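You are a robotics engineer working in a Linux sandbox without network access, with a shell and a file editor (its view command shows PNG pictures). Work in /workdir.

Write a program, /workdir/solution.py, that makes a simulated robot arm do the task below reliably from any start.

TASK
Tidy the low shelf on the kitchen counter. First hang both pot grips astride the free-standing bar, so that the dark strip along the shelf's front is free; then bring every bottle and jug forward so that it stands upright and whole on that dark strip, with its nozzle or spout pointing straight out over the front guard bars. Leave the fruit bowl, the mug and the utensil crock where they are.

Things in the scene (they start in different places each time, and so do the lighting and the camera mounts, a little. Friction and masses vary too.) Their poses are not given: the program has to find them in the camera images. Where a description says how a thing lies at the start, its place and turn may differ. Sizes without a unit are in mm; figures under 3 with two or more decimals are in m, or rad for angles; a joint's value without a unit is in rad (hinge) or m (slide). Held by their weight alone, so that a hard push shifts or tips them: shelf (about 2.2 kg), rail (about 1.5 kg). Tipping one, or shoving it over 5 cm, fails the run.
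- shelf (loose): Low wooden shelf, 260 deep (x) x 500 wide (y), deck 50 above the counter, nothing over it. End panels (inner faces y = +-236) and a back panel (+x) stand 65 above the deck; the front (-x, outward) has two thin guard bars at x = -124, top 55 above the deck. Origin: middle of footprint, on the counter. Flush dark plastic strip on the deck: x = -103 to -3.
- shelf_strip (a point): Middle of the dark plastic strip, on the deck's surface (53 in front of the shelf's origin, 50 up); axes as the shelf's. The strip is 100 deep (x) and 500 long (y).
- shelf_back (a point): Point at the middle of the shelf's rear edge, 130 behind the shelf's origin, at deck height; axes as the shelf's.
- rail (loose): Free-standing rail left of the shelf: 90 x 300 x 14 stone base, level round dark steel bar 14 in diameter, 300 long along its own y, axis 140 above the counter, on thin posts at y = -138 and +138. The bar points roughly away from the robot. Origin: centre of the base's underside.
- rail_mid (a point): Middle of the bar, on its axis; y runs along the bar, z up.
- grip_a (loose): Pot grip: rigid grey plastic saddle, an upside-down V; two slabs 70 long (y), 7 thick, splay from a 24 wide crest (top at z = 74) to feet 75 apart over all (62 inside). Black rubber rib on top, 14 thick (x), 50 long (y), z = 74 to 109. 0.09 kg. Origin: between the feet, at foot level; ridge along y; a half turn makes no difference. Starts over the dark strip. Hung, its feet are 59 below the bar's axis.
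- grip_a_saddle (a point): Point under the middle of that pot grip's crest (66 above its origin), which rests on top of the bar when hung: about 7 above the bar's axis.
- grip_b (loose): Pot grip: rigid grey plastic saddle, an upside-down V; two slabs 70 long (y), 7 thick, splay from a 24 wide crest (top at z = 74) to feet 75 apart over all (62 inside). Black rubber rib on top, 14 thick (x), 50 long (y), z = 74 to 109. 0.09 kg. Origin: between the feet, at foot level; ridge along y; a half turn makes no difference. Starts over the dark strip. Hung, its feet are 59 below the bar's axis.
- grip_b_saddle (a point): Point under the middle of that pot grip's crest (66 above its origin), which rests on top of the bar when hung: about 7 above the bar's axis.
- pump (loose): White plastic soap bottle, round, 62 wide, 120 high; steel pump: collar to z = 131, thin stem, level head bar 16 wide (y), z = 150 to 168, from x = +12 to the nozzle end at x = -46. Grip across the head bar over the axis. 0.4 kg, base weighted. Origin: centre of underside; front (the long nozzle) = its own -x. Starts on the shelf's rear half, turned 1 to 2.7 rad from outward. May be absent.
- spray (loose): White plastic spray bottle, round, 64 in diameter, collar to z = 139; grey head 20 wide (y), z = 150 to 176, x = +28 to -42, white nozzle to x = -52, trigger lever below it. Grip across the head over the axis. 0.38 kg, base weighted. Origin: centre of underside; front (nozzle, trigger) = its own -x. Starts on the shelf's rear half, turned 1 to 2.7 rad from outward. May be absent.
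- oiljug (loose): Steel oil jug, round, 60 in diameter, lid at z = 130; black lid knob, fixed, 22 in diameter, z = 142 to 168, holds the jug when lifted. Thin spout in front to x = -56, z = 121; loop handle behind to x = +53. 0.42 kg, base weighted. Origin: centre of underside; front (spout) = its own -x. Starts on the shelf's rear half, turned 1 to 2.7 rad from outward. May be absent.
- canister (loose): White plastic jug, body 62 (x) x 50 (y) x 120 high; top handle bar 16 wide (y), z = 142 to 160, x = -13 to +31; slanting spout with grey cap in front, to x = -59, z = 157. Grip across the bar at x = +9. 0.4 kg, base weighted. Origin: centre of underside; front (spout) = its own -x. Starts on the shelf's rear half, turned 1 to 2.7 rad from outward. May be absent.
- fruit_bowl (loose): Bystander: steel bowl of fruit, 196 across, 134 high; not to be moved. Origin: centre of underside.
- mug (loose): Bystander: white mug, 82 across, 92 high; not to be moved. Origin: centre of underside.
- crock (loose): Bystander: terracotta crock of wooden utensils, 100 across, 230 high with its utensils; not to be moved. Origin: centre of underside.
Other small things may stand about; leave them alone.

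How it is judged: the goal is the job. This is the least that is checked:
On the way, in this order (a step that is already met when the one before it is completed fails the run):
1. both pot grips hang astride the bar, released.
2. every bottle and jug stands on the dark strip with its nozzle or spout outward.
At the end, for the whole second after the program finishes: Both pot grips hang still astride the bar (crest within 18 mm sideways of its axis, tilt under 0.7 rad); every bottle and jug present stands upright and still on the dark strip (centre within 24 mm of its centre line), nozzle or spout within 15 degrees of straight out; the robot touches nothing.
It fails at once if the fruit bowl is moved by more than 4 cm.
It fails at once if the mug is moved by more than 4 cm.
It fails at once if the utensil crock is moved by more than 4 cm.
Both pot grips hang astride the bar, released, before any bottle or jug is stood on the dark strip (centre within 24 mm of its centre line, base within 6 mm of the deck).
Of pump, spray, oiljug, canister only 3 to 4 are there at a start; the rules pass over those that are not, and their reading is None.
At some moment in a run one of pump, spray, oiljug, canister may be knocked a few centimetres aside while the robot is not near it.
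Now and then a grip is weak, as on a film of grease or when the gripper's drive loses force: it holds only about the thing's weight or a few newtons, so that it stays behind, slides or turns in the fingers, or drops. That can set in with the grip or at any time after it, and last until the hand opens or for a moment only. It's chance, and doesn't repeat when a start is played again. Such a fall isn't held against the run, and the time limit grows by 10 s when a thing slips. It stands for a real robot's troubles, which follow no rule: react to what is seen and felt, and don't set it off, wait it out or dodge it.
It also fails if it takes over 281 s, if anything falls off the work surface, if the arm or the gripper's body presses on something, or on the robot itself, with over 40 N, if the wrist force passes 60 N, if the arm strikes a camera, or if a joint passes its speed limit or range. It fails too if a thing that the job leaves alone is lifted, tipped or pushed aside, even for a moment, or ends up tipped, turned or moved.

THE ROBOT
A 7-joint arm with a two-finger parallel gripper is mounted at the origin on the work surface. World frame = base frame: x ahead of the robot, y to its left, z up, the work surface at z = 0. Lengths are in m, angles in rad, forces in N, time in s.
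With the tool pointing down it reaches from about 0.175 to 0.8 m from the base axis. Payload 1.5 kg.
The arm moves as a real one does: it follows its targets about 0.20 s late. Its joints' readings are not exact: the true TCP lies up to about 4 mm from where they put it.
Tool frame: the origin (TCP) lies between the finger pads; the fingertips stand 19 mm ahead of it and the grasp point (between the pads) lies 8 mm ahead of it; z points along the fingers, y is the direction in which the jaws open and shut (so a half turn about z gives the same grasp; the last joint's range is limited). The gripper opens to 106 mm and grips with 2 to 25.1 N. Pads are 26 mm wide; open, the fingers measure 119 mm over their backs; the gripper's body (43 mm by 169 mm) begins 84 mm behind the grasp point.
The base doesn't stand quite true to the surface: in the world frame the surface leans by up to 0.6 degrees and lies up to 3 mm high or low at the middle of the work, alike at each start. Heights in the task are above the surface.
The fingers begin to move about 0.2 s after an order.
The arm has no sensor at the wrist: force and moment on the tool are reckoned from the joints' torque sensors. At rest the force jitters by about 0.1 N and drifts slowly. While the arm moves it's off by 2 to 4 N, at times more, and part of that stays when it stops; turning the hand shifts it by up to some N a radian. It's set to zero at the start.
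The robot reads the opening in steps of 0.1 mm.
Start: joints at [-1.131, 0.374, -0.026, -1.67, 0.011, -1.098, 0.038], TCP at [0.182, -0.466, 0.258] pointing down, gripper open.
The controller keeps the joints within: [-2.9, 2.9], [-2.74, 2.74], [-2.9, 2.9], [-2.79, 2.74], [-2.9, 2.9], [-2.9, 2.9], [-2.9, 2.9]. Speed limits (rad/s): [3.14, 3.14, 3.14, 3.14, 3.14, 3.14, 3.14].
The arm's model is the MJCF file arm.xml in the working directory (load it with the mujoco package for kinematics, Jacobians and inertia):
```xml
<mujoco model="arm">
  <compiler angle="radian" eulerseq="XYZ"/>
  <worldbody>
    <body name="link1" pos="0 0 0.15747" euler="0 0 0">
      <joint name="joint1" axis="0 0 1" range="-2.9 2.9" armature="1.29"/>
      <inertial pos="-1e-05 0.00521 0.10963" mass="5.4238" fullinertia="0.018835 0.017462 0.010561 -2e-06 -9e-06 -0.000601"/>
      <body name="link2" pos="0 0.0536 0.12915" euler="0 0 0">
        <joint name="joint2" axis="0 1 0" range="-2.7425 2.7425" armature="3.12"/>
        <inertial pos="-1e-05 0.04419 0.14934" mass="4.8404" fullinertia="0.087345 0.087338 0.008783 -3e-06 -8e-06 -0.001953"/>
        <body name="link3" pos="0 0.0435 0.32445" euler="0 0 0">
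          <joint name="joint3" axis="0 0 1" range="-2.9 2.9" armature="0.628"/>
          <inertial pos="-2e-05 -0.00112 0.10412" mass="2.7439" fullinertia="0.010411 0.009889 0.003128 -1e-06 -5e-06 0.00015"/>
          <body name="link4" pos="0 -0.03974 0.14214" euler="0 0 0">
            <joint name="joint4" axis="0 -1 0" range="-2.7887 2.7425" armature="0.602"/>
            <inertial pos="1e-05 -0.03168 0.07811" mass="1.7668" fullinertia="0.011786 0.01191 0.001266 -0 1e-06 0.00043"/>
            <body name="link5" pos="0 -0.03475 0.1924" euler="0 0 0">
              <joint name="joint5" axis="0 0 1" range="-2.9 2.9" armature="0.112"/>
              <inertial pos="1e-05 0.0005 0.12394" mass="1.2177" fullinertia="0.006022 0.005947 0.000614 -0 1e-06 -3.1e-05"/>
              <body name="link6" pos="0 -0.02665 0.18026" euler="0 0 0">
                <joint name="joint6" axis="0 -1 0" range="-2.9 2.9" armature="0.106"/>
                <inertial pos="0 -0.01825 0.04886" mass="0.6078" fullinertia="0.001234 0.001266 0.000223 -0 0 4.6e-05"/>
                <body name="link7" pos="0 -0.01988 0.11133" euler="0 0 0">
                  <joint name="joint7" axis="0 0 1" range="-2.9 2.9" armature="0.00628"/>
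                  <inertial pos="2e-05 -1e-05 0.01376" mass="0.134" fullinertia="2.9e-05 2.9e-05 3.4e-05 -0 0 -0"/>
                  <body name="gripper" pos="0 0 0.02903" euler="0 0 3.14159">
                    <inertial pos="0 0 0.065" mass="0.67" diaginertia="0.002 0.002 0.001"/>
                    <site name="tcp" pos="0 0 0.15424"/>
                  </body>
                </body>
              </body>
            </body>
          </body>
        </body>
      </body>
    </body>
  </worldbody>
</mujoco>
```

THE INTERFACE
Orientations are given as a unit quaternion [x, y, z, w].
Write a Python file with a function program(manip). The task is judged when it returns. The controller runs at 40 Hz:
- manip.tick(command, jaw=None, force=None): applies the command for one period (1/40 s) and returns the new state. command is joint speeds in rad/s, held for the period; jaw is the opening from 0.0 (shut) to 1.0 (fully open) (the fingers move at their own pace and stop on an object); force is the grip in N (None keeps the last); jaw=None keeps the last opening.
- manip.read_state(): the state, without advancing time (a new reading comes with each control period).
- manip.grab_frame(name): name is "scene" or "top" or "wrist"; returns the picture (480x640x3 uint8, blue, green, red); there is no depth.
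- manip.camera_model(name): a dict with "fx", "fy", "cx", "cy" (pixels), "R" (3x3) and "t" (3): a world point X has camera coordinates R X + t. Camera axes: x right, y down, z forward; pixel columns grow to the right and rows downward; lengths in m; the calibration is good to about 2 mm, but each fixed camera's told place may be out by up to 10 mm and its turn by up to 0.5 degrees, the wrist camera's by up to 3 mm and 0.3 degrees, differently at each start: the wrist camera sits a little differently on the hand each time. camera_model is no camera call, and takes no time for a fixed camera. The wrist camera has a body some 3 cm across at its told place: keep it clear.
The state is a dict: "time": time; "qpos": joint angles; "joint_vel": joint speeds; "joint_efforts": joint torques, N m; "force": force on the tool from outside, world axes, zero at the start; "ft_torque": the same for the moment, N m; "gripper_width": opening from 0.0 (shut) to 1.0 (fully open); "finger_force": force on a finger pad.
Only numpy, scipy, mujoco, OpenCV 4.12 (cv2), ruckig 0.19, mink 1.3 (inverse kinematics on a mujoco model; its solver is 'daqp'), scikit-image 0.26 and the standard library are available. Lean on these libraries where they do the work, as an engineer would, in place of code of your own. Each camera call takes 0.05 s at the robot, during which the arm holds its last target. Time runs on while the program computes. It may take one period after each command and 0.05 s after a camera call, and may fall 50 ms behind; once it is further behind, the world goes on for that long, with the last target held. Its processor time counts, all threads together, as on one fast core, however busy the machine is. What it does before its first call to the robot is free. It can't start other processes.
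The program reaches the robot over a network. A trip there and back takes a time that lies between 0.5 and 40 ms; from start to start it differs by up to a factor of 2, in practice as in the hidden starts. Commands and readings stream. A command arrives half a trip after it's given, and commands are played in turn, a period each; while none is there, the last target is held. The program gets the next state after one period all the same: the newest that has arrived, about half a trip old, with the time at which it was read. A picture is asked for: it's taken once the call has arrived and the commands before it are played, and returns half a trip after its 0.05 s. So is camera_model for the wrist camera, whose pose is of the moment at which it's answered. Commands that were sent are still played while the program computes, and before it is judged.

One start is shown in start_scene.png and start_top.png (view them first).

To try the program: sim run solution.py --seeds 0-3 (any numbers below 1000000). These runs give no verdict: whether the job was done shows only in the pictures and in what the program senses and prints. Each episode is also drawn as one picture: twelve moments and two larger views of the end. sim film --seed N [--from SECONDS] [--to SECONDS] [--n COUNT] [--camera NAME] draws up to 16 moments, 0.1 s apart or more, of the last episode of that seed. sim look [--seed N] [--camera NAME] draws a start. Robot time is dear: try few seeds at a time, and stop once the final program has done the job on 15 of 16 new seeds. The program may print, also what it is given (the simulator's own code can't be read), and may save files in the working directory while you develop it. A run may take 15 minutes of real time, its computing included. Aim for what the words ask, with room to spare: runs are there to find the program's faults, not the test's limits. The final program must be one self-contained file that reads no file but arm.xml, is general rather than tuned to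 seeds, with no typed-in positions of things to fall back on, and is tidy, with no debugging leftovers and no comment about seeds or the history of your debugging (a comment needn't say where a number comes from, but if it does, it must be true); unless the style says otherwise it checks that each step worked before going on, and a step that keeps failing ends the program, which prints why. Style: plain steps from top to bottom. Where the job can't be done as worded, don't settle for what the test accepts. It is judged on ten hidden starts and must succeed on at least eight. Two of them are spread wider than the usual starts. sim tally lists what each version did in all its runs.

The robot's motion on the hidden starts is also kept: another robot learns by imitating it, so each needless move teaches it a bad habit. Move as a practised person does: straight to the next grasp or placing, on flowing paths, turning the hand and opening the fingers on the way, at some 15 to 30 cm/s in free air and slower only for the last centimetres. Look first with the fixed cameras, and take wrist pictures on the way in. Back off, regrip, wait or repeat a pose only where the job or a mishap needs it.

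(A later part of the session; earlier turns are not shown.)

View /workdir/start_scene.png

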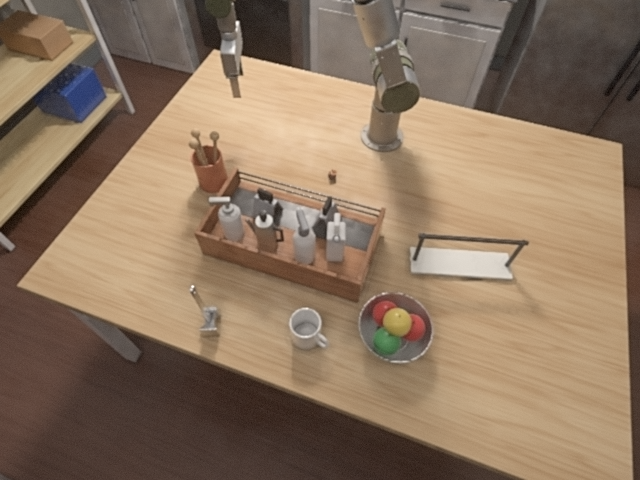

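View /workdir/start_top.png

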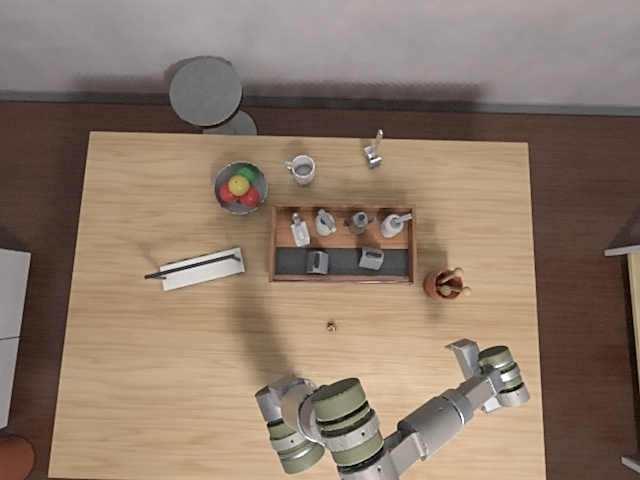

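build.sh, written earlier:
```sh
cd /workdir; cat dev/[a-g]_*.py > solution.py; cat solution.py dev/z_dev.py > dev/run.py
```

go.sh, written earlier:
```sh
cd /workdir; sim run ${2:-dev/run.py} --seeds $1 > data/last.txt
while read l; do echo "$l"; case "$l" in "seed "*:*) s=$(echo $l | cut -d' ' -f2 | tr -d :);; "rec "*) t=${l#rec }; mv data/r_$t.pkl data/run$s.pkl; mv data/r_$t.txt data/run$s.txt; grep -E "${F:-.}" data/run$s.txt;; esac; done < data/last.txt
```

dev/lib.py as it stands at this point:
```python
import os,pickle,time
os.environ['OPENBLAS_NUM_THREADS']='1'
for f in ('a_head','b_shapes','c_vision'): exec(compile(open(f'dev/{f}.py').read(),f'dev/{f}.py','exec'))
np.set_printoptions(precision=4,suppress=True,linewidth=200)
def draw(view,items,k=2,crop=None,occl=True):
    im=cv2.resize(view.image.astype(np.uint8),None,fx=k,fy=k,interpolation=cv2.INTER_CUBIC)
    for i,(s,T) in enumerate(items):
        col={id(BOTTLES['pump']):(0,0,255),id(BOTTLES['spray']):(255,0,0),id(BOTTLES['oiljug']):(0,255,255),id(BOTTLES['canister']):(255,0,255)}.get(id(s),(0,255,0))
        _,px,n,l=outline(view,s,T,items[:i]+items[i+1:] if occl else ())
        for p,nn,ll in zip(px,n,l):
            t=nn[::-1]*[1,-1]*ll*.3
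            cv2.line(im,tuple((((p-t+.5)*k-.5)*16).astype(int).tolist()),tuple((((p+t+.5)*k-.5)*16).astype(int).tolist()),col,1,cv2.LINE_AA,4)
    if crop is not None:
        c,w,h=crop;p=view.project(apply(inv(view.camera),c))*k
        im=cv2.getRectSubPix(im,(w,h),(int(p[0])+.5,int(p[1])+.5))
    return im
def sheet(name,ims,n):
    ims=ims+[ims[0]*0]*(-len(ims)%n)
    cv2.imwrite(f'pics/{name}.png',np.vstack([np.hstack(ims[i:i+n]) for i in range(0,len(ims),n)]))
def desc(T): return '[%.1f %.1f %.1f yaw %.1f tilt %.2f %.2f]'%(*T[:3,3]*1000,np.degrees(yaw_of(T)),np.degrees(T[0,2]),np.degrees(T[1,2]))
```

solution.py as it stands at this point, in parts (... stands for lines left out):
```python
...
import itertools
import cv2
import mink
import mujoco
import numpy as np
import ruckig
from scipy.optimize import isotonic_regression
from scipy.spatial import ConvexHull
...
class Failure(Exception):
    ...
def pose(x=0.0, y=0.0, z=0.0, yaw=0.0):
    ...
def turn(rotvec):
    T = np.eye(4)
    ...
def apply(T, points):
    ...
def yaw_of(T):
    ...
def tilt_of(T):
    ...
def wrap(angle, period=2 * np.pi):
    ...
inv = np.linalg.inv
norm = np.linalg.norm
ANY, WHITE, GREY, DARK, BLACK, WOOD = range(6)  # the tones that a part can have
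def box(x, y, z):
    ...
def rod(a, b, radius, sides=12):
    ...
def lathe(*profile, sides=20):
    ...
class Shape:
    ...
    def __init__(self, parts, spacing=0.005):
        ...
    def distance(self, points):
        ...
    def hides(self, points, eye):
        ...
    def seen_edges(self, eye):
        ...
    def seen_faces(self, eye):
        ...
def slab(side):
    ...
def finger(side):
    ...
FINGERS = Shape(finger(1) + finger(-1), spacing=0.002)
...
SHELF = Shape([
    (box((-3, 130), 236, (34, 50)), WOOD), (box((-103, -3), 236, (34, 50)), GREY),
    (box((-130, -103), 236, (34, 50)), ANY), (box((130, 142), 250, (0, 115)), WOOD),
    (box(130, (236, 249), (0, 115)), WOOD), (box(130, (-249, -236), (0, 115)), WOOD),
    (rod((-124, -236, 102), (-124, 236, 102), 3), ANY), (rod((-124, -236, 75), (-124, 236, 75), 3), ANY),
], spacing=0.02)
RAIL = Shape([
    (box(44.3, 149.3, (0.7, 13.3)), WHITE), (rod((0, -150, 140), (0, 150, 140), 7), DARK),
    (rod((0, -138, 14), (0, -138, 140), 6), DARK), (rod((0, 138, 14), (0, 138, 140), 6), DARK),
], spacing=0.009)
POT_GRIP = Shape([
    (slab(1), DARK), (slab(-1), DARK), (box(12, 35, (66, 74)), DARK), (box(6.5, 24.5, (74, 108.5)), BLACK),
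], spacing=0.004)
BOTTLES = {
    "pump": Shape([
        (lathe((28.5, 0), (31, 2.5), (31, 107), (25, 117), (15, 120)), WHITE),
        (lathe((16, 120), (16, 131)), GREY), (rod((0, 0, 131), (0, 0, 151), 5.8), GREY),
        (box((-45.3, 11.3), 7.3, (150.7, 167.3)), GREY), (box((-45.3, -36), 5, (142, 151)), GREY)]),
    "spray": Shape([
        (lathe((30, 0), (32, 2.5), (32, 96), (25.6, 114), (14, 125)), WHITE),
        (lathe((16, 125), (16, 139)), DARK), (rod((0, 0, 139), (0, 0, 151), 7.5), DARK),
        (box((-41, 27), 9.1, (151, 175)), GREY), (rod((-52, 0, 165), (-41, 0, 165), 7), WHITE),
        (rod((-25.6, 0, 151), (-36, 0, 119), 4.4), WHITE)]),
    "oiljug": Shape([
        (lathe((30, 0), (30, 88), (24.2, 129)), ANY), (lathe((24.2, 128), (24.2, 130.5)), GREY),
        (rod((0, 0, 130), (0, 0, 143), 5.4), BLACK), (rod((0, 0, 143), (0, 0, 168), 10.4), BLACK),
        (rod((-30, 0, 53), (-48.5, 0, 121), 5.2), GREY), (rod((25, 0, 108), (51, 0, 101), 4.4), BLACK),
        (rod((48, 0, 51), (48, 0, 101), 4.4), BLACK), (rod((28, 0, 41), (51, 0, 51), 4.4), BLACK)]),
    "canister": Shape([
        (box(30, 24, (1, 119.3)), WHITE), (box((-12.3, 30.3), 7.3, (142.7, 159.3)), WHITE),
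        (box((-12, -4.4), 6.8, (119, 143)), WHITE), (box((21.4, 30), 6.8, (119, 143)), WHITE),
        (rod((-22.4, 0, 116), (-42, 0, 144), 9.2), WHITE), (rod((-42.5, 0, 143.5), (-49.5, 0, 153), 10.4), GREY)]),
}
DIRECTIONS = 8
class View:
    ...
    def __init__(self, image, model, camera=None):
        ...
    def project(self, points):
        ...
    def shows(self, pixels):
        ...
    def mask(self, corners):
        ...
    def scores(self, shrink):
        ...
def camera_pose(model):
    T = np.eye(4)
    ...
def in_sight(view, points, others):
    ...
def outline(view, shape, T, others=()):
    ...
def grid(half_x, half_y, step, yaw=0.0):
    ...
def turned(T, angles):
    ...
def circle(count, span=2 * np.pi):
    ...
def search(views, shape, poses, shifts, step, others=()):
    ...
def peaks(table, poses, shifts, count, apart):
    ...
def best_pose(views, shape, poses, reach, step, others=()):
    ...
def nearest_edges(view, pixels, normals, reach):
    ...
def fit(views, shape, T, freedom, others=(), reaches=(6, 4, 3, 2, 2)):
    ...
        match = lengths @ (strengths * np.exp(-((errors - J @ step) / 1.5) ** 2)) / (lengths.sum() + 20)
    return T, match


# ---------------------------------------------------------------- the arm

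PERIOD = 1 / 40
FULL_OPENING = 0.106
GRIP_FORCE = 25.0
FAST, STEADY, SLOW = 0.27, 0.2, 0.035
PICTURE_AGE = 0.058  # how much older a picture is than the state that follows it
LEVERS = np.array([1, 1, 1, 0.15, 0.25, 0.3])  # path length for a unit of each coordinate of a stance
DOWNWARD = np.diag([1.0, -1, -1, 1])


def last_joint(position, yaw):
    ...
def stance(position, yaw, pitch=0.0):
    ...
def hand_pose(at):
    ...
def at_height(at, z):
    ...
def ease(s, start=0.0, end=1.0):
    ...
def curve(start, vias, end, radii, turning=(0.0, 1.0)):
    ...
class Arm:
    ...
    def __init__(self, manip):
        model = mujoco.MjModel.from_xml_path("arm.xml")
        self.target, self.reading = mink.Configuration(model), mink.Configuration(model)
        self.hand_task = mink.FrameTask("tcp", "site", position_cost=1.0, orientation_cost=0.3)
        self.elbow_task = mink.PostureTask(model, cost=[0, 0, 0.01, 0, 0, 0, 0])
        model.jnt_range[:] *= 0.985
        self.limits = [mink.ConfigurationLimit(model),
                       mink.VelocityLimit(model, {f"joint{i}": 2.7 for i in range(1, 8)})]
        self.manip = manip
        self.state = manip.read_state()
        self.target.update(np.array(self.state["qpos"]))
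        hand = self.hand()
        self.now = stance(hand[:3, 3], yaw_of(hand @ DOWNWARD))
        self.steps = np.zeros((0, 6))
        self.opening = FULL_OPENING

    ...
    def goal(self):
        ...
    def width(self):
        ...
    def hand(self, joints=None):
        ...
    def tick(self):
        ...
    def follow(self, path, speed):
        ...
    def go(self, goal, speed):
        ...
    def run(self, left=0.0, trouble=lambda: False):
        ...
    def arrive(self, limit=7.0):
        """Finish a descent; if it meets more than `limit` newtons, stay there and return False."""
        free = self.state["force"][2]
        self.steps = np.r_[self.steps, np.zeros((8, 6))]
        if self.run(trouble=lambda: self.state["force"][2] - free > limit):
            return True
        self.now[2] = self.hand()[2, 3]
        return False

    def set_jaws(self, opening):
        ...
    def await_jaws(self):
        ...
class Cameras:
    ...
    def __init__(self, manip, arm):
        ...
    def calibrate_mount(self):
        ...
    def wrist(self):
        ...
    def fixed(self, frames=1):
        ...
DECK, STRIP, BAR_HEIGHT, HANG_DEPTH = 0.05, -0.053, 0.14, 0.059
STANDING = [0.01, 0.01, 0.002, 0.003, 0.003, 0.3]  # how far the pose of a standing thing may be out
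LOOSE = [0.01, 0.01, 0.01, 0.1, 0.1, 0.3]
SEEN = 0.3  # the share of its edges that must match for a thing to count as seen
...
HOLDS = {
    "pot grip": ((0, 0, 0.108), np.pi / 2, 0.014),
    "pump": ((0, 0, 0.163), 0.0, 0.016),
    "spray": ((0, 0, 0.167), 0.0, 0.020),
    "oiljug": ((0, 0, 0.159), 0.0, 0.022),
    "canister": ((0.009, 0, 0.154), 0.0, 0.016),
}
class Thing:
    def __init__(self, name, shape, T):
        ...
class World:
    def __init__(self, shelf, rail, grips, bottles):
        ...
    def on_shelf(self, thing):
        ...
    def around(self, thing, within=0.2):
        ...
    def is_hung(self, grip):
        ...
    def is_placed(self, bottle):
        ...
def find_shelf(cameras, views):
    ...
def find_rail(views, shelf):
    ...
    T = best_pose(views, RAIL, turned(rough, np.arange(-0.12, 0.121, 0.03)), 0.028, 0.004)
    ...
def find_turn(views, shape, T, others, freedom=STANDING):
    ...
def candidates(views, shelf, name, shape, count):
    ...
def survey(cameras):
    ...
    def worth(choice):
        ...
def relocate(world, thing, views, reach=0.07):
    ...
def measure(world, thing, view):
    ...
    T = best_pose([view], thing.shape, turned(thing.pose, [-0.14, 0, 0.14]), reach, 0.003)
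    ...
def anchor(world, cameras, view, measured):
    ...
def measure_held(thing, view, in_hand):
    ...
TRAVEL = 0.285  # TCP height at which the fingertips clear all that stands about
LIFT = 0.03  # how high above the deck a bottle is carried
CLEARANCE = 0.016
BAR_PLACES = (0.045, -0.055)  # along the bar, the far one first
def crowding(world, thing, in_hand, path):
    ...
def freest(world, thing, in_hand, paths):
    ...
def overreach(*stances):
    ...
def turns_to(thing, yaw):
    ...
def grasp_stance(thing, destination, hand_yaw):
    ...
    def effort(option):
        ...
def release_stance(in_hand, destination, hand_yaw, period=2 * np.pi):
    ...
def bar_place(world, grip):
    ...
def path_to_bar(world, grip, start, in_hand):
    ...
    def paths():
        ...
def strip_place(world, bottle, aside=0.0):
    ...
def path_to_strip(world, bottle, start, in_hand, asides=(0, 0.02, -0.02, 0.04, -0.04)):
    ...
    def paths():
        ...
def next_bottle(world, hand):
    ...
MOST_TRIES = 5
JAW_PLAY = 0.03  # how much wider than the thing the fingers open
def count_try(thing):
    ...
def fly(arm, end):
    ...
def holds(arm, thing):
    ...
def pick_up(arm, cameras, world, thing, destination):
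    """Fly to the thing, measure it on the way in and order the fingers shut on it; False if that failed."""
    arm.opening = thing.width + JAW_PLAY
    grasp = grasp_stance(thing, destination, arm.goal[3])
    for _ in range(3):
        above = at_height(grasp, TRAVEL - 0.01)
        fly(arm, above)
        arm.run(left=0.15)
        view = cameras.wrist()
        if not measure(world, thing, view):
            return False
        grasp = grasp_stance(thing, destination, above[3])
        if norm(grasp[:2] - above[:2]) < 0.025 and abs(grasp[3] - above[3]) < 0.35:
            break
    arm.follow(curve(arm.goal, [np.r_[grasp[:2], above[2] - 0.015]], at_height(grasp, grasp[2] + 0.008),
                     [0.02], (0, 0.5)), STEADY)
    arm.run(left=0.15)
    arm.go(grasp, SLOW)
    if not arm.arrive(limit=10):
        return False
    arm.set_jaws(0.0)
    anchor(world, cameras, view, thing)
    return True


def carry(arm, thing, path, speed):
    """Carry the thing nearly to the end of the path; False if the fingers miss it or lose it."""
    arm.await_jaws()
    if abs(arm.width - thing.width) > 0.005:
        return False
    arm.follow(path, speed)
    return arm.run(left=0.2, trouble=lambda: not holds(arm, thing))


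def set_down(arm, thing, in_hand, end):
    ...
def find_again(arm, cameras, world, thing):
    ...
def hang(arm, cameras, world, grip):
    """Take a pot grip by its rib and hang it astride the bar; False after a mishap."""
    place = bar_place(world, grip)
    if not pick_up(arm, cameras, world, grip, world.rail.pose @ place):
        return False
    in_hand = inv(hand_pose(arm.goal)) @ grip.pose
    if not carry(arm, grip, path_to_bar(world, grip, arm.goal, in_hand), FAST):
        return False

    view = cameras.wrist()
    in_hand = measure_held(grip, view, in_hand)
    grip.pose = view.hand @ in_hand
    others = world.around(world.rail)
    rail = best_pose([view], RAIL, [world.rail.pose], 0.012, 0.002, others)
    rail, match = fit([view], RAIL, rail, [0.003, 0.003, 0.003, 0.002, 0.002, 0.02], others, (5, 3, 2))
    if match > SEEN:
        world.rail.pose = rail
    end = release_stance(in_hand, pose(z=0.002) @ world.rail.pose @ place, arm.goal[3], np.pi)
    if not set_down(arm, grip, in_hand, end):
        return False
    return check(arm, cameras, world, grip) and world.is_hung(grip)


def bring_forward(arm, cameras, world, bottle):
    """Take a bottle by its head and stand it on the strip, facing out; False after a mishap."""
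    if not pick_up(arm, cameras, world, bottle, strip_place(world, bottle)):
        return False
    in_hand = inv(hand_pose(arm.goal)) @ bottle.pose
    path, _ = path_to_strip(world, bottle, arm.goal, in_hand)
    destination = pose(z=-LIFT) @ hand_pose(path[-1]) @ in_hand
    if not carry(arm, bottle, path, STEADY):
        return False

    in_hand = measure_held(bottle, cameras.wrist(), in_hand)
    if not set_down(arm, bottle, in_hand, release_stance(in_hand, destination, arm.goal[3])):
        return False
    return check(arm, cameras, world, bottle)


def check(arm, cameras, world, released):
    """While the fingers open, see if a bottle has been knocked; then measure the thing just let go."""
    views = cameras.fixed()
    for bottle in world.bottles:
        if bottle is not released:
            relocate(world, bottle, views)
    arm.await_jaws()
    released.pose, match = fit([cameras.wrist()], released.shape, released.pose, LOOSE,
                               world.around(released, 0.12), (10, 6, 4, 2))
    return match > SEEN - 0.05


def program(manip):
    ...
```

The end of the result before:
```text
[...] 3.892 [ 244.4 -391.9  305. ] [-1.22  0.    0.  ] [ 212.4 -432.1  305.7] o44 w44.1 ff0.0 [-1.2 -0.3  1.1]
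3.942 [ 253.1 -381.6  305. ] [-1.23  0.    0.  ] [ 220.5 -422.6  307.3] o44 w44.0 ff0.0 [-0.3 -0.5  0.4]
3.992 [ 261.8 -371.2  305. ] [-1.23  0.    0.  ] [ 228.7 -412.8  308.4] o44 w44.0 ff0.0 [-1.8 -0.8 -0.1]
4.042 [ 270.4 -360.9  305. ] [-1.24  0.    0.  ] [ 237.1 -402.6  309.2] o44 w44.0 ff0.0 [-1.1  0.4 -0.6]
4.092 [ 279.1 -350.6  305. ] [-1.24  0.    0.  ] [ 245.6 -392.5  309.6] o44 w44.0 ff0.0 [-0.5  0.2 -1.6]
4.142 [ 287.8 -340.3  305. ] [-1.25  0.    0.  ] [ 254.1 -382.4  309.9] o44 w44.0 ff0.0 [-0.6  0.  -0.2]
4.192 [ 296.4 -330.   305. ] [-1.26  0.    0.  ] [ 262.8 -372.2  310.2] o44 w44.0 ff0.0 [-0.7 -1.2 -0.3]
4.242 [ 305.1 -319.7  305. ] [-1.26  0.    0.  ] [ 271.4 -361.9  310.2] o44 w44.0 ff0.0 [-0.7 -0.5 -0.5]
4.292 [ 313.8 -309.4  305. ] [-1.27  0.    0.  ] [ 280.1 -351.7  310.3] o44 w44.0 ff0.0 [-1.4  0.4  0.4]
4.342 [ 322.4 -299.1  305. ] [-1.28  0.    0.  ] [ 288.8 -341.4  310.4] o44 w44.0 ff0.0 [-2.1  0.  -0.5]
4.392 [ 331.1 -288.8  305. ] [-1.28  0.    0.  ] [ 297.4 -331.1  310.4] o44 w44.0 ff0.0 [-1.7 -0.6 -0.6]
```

```bash
cd /workdir; cat > dev/ed.py <<'E'
def ed(f,*pairs):
    s=open(f'dev/{f}.py').read()
    for a,b in zip(pairs[::2],pairs[1::2]):
        assert s.count(a)==1,(f,a,s.count(a)); s=s.replace(a,b)
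    open(f'dev/{f}.py','w').write(s)
E
python - <<'E'
exec(open('dev/ed.py').read())
ed('d_arm','''        self.target.update(np.array(self.state["qpos"]))
        hand = self.hand()
''','''        joints = np.array(self.state["qpos"])  # these rest a little off the controller's first target
        self.target.update(np.clip(START_JOINTS, joints - 0.01, joints + 0.01))
        hand = self.hand(self.target.q)
''','FULL_OPENING = 0.106\n','START_JOINTS = [-1.131, 0.374, -0.026, -1.67, 0.011, -1.098, 0.038]\nFULL_OPENING = 0.106\n',
'        self.opening = FULL_OPENING\n','        self.opening, self.jaws_ordered = FULL_OPENING, 0.0\n',
'np.zeros((8, 6))','np.zeros((5, 6))')
ed('g_job','''    anchor(world, cameras, view, thing)
    return True
''','''    anchor(world, cameras, view, thing)
    arm.await_jaws()
    return abs(arm.width - thing.width) < 0.005
''','''and order the fingers shut on it;''','and shut the fingers on it;',
'''False if the fingers miss it or lose it."""
    arm.await_jaws()
    if abs(arm.width - thing.width) > 0.005:
        return False
''','''False if the fingers lose it."""
''','inv(hand_pose(arm.goal)) @ grip.pose','inv(arm.hand()) @ grip.pose','inv(hand_pose(arm.goal)) @ bottle.pose','inv(arm.hand()) @ bottle.pose',
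'''    released.pose, match = fit([cameras.wrist()], released.shape, released.pose, LOOSE,
                               world.around(released, 0.12), (10, 6, 4, 2))
''','''    views = [cameras.wrist()]
    T = best_pose(views, released.shape, [pose(z=z) @ released.pose for z in (0, -0.003, -0.006)], 0.012, 0.0015)
    released.pose, match = fit(views, released.shape, T, LOOSE, world.around(released, 0.12))
''')
E
sh dev/build.sh; sh dev/go.sh 0-3
```

```text
seed 0: ran (47.43 s, 2.97 s of it while the program computed)
peaks (forces smoothed over 0.04 s; joint_speed as a share of its limit): {'wrist_N': 6.2, 'joint_speed': 0.54}
printed:
Done: both pot grips hang on the bar, and the bottles and jugs face out on the strip.
rec d47346
1.22   cand pot grip [1.05, 0.98]
1.53   cand pump [1.5, 1.14, 0.8]
1.88   cand spray [1.38, 1.06, 0.67]
2.23   cand oiljug [1.18, 0.62, 0.54]
2.58   cand canister [1.22, 0.71, 0.69]
2.58 survey 3930ms  [471.5 -156.9 0.0 y-8.1 t0.0] rail[-104.9 522.5 2.2 y16.6 t0.0] pot grip[-60.5 42.1 50.5 y-134.8 t0.0] pot grip[-43.6 -128.7 50.1 y-125.2 t0.0] pump[71.9 49.1 50.5 y-39.5 t0.0] spray[60.0 173.7 51.1 y-65.4 t0.0] oiljug[71.7 -163.3 49.4 y98.6 t0.0] canister[74.1 -46.2 50.5 y85.2 t0.0]
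4.29 measure pot grip True [-7.1 1.1 -0.8 y5.1 t0.1] 10ms [0.5]
5.69   anchor [470.8 -155.0 -0.1 y-8.0 t0.0] 37ms [0.86]
6.12   path pot grip 0.00 1ms []
9.44   carry True w13.9
9.51   held [-0.7 -0.7 -1.9 y0.2 t0.2] 4ms [0.55]
10.81   rail [-109.0 518.9 -1.1 y16.6 t0.1] 0.71
11.25   check True [-2.1 39.8 81.2 y179.8 t1.2] 255ms [0.31]
14.06 measure pot grip True [-0.5 1.4 1.4 y0.3 t0.0] 11ms [0.49]
15.43   anchor [470.1 -154.7 -0.9 y-8.0 t0.0] 15ms [0.85]
15.86   path pot grip 0.00 8ms []
18.48   carry True w13.9
18.54   held [-0.3 0.1 -4.4 y-0.0 t0.4] 5ms [0.57]
19.79   rail [-106.9 516.2 -0.4 y16.4 t0.1] 0.7
20.25   check True [-2.5 -59.4 74.5 y-179.4 t1.9] 214ms [0.3]
20.25   path spray 0.00 0ms []
22.29 measure spray True [1.3 -2.4 -2.0 y-1.5 t0.2] 13ms [0.53]
23.39   anchor [469.9 -155.3 -1.2 y-8.0 t0.0] 8ms [0.83]
23.82   path spray 0.00 1ms []
25.19   carry True w20.0
25.25   held [0.5 0.7 -1.2 y-0.6 t0.4] 5ms [0.72]
26.64   check True [-52.6 171.6 51.2 y0.0 t0.5] 235ms [0.6]
26.64   path pump 0.00 0ms []
28.11 measure pump True [0.3 -2.2 -2.2 y0.4 t0.1] 12ms [0.62]
29.23   anchor [469.7 -155.7 -0.5 y-8.0 t0.0] 12ms [0.82]
29.66   path pump 0.00 0ms []
30.81   carry True w15.9
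30.88   held [0.5 0.1 -0.6 y0.6 t0.1] 2ms [0.76]
32.27   check True [-52.8 53.7 48.7 y-0.3 t0.3] 228ms [0.66]
32.27   path canister 0.00 0ms []
34.00 measure canister True [-2.3 0.9 1.8 y-0.2 t0.0] 11ms [0.43]
35.15   anchor [468.8 -155.6 1.3 y-8.1 t0.0] 18ms [0.74]
35.58   path canister 0.00 0ms []
37.20   carry True w15.9
37.26   held [-0.3 -1.6 -0.8 y0.5 t0.3] 1ms [0.52]
38.65   check True [-53.2 -50.9 49.7 y-1.2 t0.1] 201ms [0.48]
39.98 measure oiljug True [0.0 0.9 0.4 y-0.2 t0.1] 25ms [0.63, 0.52]
41.13   anchor [469.8 -155.0 0.6 y-8.1 t0.0] 12ms [0.62]
41.56   path oiljug 0.00 1ms []
43.33   carry True w21.5
43.39   held [-0.6 -0.5 -0.4 y-0.0 t0.2] 4ms [0.51]
44.79   check True [-52.0 -163.6 46.2 y0.7 t0.7] 135ms [0.5]
46.04 ** Done: both pot grips hang on the bar, and the bottles and jugs face out on the strip.
seed 1: ran (51.53 s, 2.94 s of it while the program computed)
peaks (forces smoothed over 0.04 s; joint_speed as a share of its limit): {'wrist_N': 6.01, 'joint_speed': 0.54}
printed:
Done: both pot grips hang on the bar, and the bottles and jugs face out on the strip.
rec 1902ed
1.07   cand pot grip [1.19, 1.19]
1.38   cand pump [1.24, 1.37, 0.85]
1.73   cand spray [1.36, 1.09, 0.71]
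2.10   cand oiljug [1.36, 0.6, 0.52]
2.43   cand canister [1.08, 0.76, 0.68]
2.43 survey 3551ms  [582.8 -21.1 0.0 y7.2 t0.0] rail[-172.8 359.5 -0.4 y-10.5 t0.0] pot grip[-58.8 -26.3 49.8 y-177.0 t0.0] pot grip[-49.1 112.1 49.7 y60.5 t0.0] pump[66.9 -44.6 50.5 y6.2 t0.0] spray[64.6 49.0 50.3 y-0.2 t0.0] oiljug[49.5 177.9 49.8 y-25.4 t0.0] canister[28.1 -170.2 50.2 y119.1 t0.0]
5.05 measure pot grip True [2.6 6.5 0.1 y-1.4 t0.1] 8ms [0.59]
6.45   anchor [580.9 -26.2 -3.1 y7.1 t0.0] 23ms [0.76]
6.88   path pot grip 0.00 0ms []
9.20   carry True w13.9
9.27   held [-0.8 -0.2 -2.2 y0.0 t0.7] 2ms [0.55]
10.52   rail [-174.2 353.6 1.8 y-10.4 t0.2] 0.81
10.96   check True [-3.3 35.7 76.6 y179.9 t3.2] 223ms [0.27]
13.15 measure pot grip True [-1.0 -1.0 0.9 y-0.4 t0.1] 15ms [0.51]
14.55   anchor [578.9 -27.0 -3.1 y7.0 t0.0] 11ms [0.78]
14.97   path pot grip 0.00 1ms []
16.77   carry True w13.9
16.84   held [0.2 -0.4 -0.2 y-0.0 t0.4] 2ms [0.56]
18.12   rail [-171.8 355.7 3.0 y-10.3 t0.2] 0.74
18.57   check True [3.2 -58.6 77.0 y-0.2 t2.7] 189ms [0.47]
18.57   path oiljug 0.00 0ms []
20.37 measure oiljug True [0.5 -1.0 -0.6 y-0.5 t0.1] 18ms [0.62, 0.49]
21.52   anchor [579.6 -27.4 -3.3 y7.0 t0.0] 8ms [0.71]
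21.94   path oiljug 0.00 1ms []
22.89   carry True w21.5
22.96   held [0.6 -0.0 -1.7 y-0.1 t0.4] 5ms [0.52]
24.36   check True [-51.7 173.7 46.5 y-0.6 t0.2] 221ms [0.54]
24.36   path spray 0.00 1ms []
26.05 measure spray True [-1.2 -1.6 -1.2 y-0.2 t0.1] 17ms [0.49]
27.18   anchor [579.4 -27.9 -0.5 y6.9 t0.0] 9ms [0.73]
27.60   path spray 0.00 0ms []
28.52   carry True w20.0
28.59   held [2.6 0.2 0.7 y-0.4 t0.5] 5ms [0.63]
29.98   check True [-53.3 55.6 48.0 y0.2 t0.5] 225ms [0.6]
29.98   path pump 0.00 0ms []
31.27 measure pump True [-1.2 -1.4 -1.1 y0.6 t0.2] 11ms [0.57]
32.42   anchor [579.3 -27.5 -1.1 y7.0 t0.0] 13ms [0.67]
32.85   path pump 0.00 1ms []
33.80   carry True w15.8
33.86   held [0.1 -0.1 1.0 y1.5 t0.4] 1ms [0.72]
35.27   check True [-53.2 -49.8 48.6 y-1.3 t0.5] 201ms [0.58]
36.77 measure canister True [-1.1 0.1 2.7 y0.0 t0.1] 12ms [0.37]
37.94   anchor [580.9 -25.7 -1.1 y7.0 t0.0] 10ms [0.73]
38.37   path canister 0.00 1ms []
40.27   carry True w15.9
40.33   held [-0.5 0.7 2.3 y-0.2 t0.2] 4ms [0.38]
41.27   TOUCH [-6.   4.   4.9]
41.75   check True [-53.1 -172.0 52.4 y0.2 t0.4] 167ms [0.35]
43.12   RELOC oiljug [-22.5 31.3 1.1 y-6.0 t0.0] [0.12, 0.47, 0.45, 0.45]
45.13 measure oiljug True [1.9 -2.4 1.6 y-1.3 t0.0] 24ms [0.63, 0.52]
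46.28   anchor [580.8 -26.3 -4.3 y7.0 t0.0] 12ms [0.58]
46.71   path oiljug 0.00 29ms []
47.43   carry True w21.5
47.50   held [-1.3 -1.5 -0.1 y0.1 t1.0] 6ms [0.53]
48.89   check True [-52.1 132.3 50.5 y0.1 t0.6] 180ms [0.53]
50.18 ** Done: both pot grips hang on the bar, and the bottles and jugs face out on the strip.
seed 2: ran (54.76 s, 3.04 s of it while the program computed)
peaks (forces smoothed over 0.04 s; joint_speed as a share of its limit): {'wrist_N': 12.44, 'joint_speed': 0.56}
printed:
Done: both pot grips hang on the bar, and the bottles and jugs face out on the strip.
rec 077dfb
1.10   cand pot grip [1.13, 1.15]
1.40   cand pump [1.26, 1.37, 0.85]
1.77   cand spray [1.37, 1.09, 0.74]
2.13   cand oiljug [1.31, 0.72, 0.66]
2.45   cand canister [1.13, 0.65, 0.62]
2.45 survey 3620ms  [562.9 -75.2 0.0 y-6.6 t0.0] rail[-197.1 306.0 -0.9 y-9.9 t0.0] pot grip[-34.4 110.6 49.8 y-25.2 t0.0] pot grip[-40.1 -39.7 49.9 y155.4 t0.0] pump[62.1 -46.6 50.5 y-131.1 t0.0] spray[49.1 46.0 50.6 y-14.4 t0.0] oiljug[51.1 183.8 50.0 y-18.0 t0.0] canister[32.7 -138.2 50.6 y101.9 t0.0]
4.97 measure pot grip True [3.4 4.4 -1.1 y1.2 t0.2] 15ms [0.56]
6.37   anchor [558.6 -77.2 -3.9 y-7.2 t0.0] 31ms [0.75]
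6.79   path pot grip 0.00 0ms []
9.02   carry True w13.9
9.08   held [-0.8 0.1 -1.0 y-0.2 t1.1] 3ms [0.59]
10.36   rail [-202.8 299.5 -0.6 y-9.6 t0.1] 0.71
10.80   check True [-2.2 41.0 73.7 y179.6 t4.4] 245ms [0.32]
12.69 measure pot grip True [-0.9 -3.4 2.2 y-0.4 t0.2] 18ms [0.55]
14.09   anchor [557.4 -77.2 -6.8 y-7.2 t0.0] 10ms [0.64]
14.52   path pot grip 0.00 0ms []
16.04   carry True w13.9
16.11   held [0.5 0.3 0.2 y0.0 t1.3] 3ms [0.6]
17.38   rail [-201.0 299.3 2.7 y-9.7 t0.1] 0.66
17.83   check True [-1.7 -53.7 76.5 y-0.5 t2.2] 173ms [0.33]
17.83   path oiljug 0.00 2ms []
19.68 measure oiljug True [-1.5 -3.6 -0.5 y-0.4 t0.1] 22ms [0.59, 0.52]
20.85   anchor [557.1 -76.8 -7.8 y-7.1 t0.0] 12ms [0.51]
21.27   path oiljug 0.00 1ms []
22.18   carry True w21.5
22.24   held [-0.8 -0.8 -0.8 y1.3 t1.0] 2ms [0.52]
23.17   TOUCH [-2.  -1.4  4.5]
23.64   check True [-52.0 171.7 52.9 y0.5 t0.9] 192ms [0.55]
23.64   path spray 0.00 0ms []
25.27 measure spray True [-2.0 -2.6 1.5 y-1.0 t0.3] 17ms [0.51]
26.38   anchor [556.7 -76.8 -8.4 y-7.1 t0.0] 18ms [0.43]
26.80   path spray 0.00 1ms []
27.70   carry True w20.0
27.77   held [6.2 0.4 -0.1 y-1.2 t1.7] 5ms [0.68]
29.19   check True [-62.7 61.4 43.4 y0.9 t1.1] 149ms [0.47]
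29.19   path pump 0.00 2ms []
31.32 measure pump True [0.6 -0.1 2.3 y0.1 t0.2] 12ms [0.6]
32.45   anchor [557.8 -76.5 -5.3 y-7.0 t0.0] 11ms [0.48]
32.88   path pump 0.00 2ms []
35.02   carry True w15.9
35.09   held [0.7 0.1 0.5 y-0.3 t0.5] 3ms [0.73]
35.87   TOUCH [0.8 2.9 9.7]
36.19   RELOC spray [7.9 1.3 0.1 y9.2 t0.2] [0.35, 0.36, 0.26, 0.22]
36.33   check True [-52.4 -44.1 54.6 y0.2 t0.4] 405ms [0.35, 0.36, 0.26, 0.22, 0.62]
36.33   path spray 0.00 0ms []
37.41 measure spray True [-8.7 -1.8 2.1 y-8.9 t0.2] 19ms [0.42]
38.61   anchor [556.3 -76.3 -2.2 y-7.1 t0.0] 14ms [0.78]
39.06   path spray 0.00 0ms []
39.53   carry True w20.0
39.59   held [2.6 -0.0 11.3 y1.0 t0.9] 69ms [0.33, 0.46]
41.05   check True [-68.2 45.4 47.6 y0.5 t3.9] 136ms [0.28]
41.05   path spray 0.00 1ms []
41.92 measure spray True [4.7 15.3 0.5 y-1.2 t0.1] 108ms [0.3, 0.43, 0.23, 0.17]
43.08   anchor [556.4 -76.3 -1.8 y-7.1 t0.0] 13ms [0.79]
43.50   path spray 0.00 1ms []
43.92   carry True w20.0
43.98   held [9.9 2.7 4.9 y-0.9 t3.5] 1ms [0.72]
45.24   RELOC oiljug [-0.0 0.0 0.0 y0.0 t0.0] [0.35, 0.15, 0.15, 0.18]
45.42   check True [-52.7 60.8 51.7 y-0.8 t0.5] 307ms [0.35, 0.15, 0.15, 0.18, 0.48]
47.43 measure canister True [-2.2 -1.7 4.4 y0.2 t0.1] 11ms [0.47]
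48.58   anchor [558.9 -76.8 -1.3 y-7.0 t0.0] 14ms [0.75]
49.01   path canister 0.00 2ms []
50.71   carry True w15.9
50.77   held [0.2 -1.4 0.8 y0.0 t0.3] 4ms [0.52]
51.69   TOUCH [0.2 2.9 6.1]
52.16   check True [-52.6 -149.1 52.9 y-0.8 t0.5] 165ms [0.45]
53.41 ** Done: both pot grips hang on the bar, and the bottles and jugs face out on the strip.
seed 3: ran (49.59 s, 3.64 s of it while the program computed)
peaks (forces smoothed over 0.04 s; joint_speed as a share of its limit): {'wrist_N': 10.78, 'joint_speed': 0.55}
printed:
The spray is not where it should be; looking for it.
Done: both pot grips hang on the bar, and the bottles and jugs face out on the strip.
rec 82178f
1.09   cand pot grip [1.2, 1.22]
1.42   cand pump [1.47, 1.35, 0.97]
1.82   cand spray [1.42, 1.14, 0.93]
2.29   cand oiljug [1.28, 0.72, 0.56]
2.62   cand canister [0.66, 0.73, 1.21]
2.62 survey 3129ms  [555.8 -40.1 0.0 y1.4 t0.0] rail[-182.2 348.9 -1.1 y-14.0 t0.0] pot grip[-52.3 90.4 49.9 y-42.5 t0.0] pot grip[-34.0 -160.7 50.2 y-23.8 t0.0] pump[73.2 -171.4 51.0 y110.2 t0.0] spray[68.7 40.4 50.9 y-16.8 t0.0] oiljug[3.0 -44.8 49.8 y-35.6 t0.0] canister[43.1 156.2 50.4 y14.0 t0.0]
4.90 measure pot grip True [-4.3 4.4 0.6 y-2.4 t0.1] 11ms [0.51]
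6.28   anchor [554.0 -33.1 -1.8 y1.0 t0.0] 36ms [0.81]
6.70   path pot grip 0.00 5ms []
9.53   carry True w13.9
9.58   held [0.8 1.2 -3.4 y0.2 t0.7] 1ms [0.58]
10.83   rail [-185.0 348.9 1.0 y-13.9 t0.0] 0.7
11.28   check True [0.3 39.2 76.4 y-0.3 t0.5] 251ms [0.5]
13.34 measure pot grip True [0.3 -2.6 0.8 y-0.0 t0.1] 15ms [0.54]
14.74   anchor [554.2 -33.8 -5.1 y1.0 t0.0] 10ms [0.47]
15.17   path pot grip 0.00 1ms []
16.84   carry True w13.9
16.90   held [0.5 -0.4 -2.0 y-0.0 t1.7] 5ms [0.53]
18.18   rail [-185.2 344.0 4.9 y-13.9 t0.0] 0.72
18.63   check True [-2.6 -55.2 75.6 y0.1 t2.6] 194ms [0.53]
18.63   path canister 0.00 0ms []
21.02 measure canister True [-5.4 -2.3 -0.4 y0.6 t0.1] 12ms [0.46]
22.20   anchor [553.5 -34.0 -4.8 y1.0 t0.0] 14ms [0.36]
22.62   path canister 0.00 0ms []
23.45   carry True w15.9
23.52   held [0.6 -1.8 2.0 y-0.0 t0.5] 3ms [0.47]
24.37   TOUCH [-4.4  1.4  7.2]
24.82   check True [-52.2 155.6 51.7 y-0.5 t0.7] 162ms [0.43]
24.82   path spray 0.00 2ms []
26.19 measure spray True [-2.5 -1.5 -2.2 y-0.5 t0.2] 19ms [0.49]
27.32   anchor [552.6 -33.3 -4.5 y1.0 t0.0] 18ms [0.33]
27.74   path spray 0.00 0ms []
28.39   carry False w12.5
28.39 ** The spray is not where it should be; looking for it.
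30.60 FOUND [67.1 41.1 50.7 y-11.8 t0.1] 1135ms [0.49, 0.41, 0.26, 0.16, 0.15, 0.13]
30.60   path spray 0.00 0ms []
31.36 measure spray True [-1.3 0.1 0.3 y2.6 t0.2] 13ms [0.53]
32.48   anchor [552.6 -33.3 -4.5 y1.0 t0.0] 15ms [0.3]
32.91   path spray 0.00 0ms []
33.86   carry True w20.0
33.92   held [1.1 0.3 1.0 y0.1 t0.3] 4ms [0.66]
35.14   RELOC canister [-15.1 54.7 1.0 y1.8 t0.0] [0.26, 0.44, 0.37, 0.32]
35.31   check True [-52.4 49.8 52.6 y-0.0 t0.4] 354ms [0.26, 0.44, 0.37, 0.32, 0.59]
35.31   path oiljug 0.00 3ms []
36.42 measure oiljug True [-1.2 -2.1 -0.2 y0.3 t0.0] 24ms [0.63, 0.59]
37.58   anchor [550.8 -33.2 -1.6 y1.0 t0.0] 13ms [0.73]
38.00   path oiljug 0.00 0ms []
38.88   carry True w21.5
38.93   held [-0.2 -0.1 -1.7 y1.6 t0.2] 4ms [0.58]
40.33   check True [-52.5 -54.7 48.8 y-0.3 t0.5] 190ms [0.55]
42.05 measure pump True [-0.0 1.1 -0.2 y-4.6 t0.2] 17ms [0.55]
43.20   anchor [552.3 -33.6 -1.4 y1.0 t0.0] 13ms [0.67]
43.62   path pump 0.00 2ms []
45.50   carry True w15.9
45.57   held [-0.0 0.3 0.5 y0.5 t0.2] 7ms [0.74]
46.96   check True [-53.0 -171.4 51.9 y-0.6 t0.8] 213ms [0.63]
48.23 ** Done: both pot grips hang on the bar, and the bottles and jugs face out on the strip.
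seed 0 drawn, picture: /workdir/pics/film_19_0.png
seed 1 drawn, picture: /workdir/pics/film_19_1.png
seed 2 drawn, picture: /workdir/pics/film_19_2.png
seed 3 drawn, picture: /workdir/pics/film_19_3.png
4 run
```

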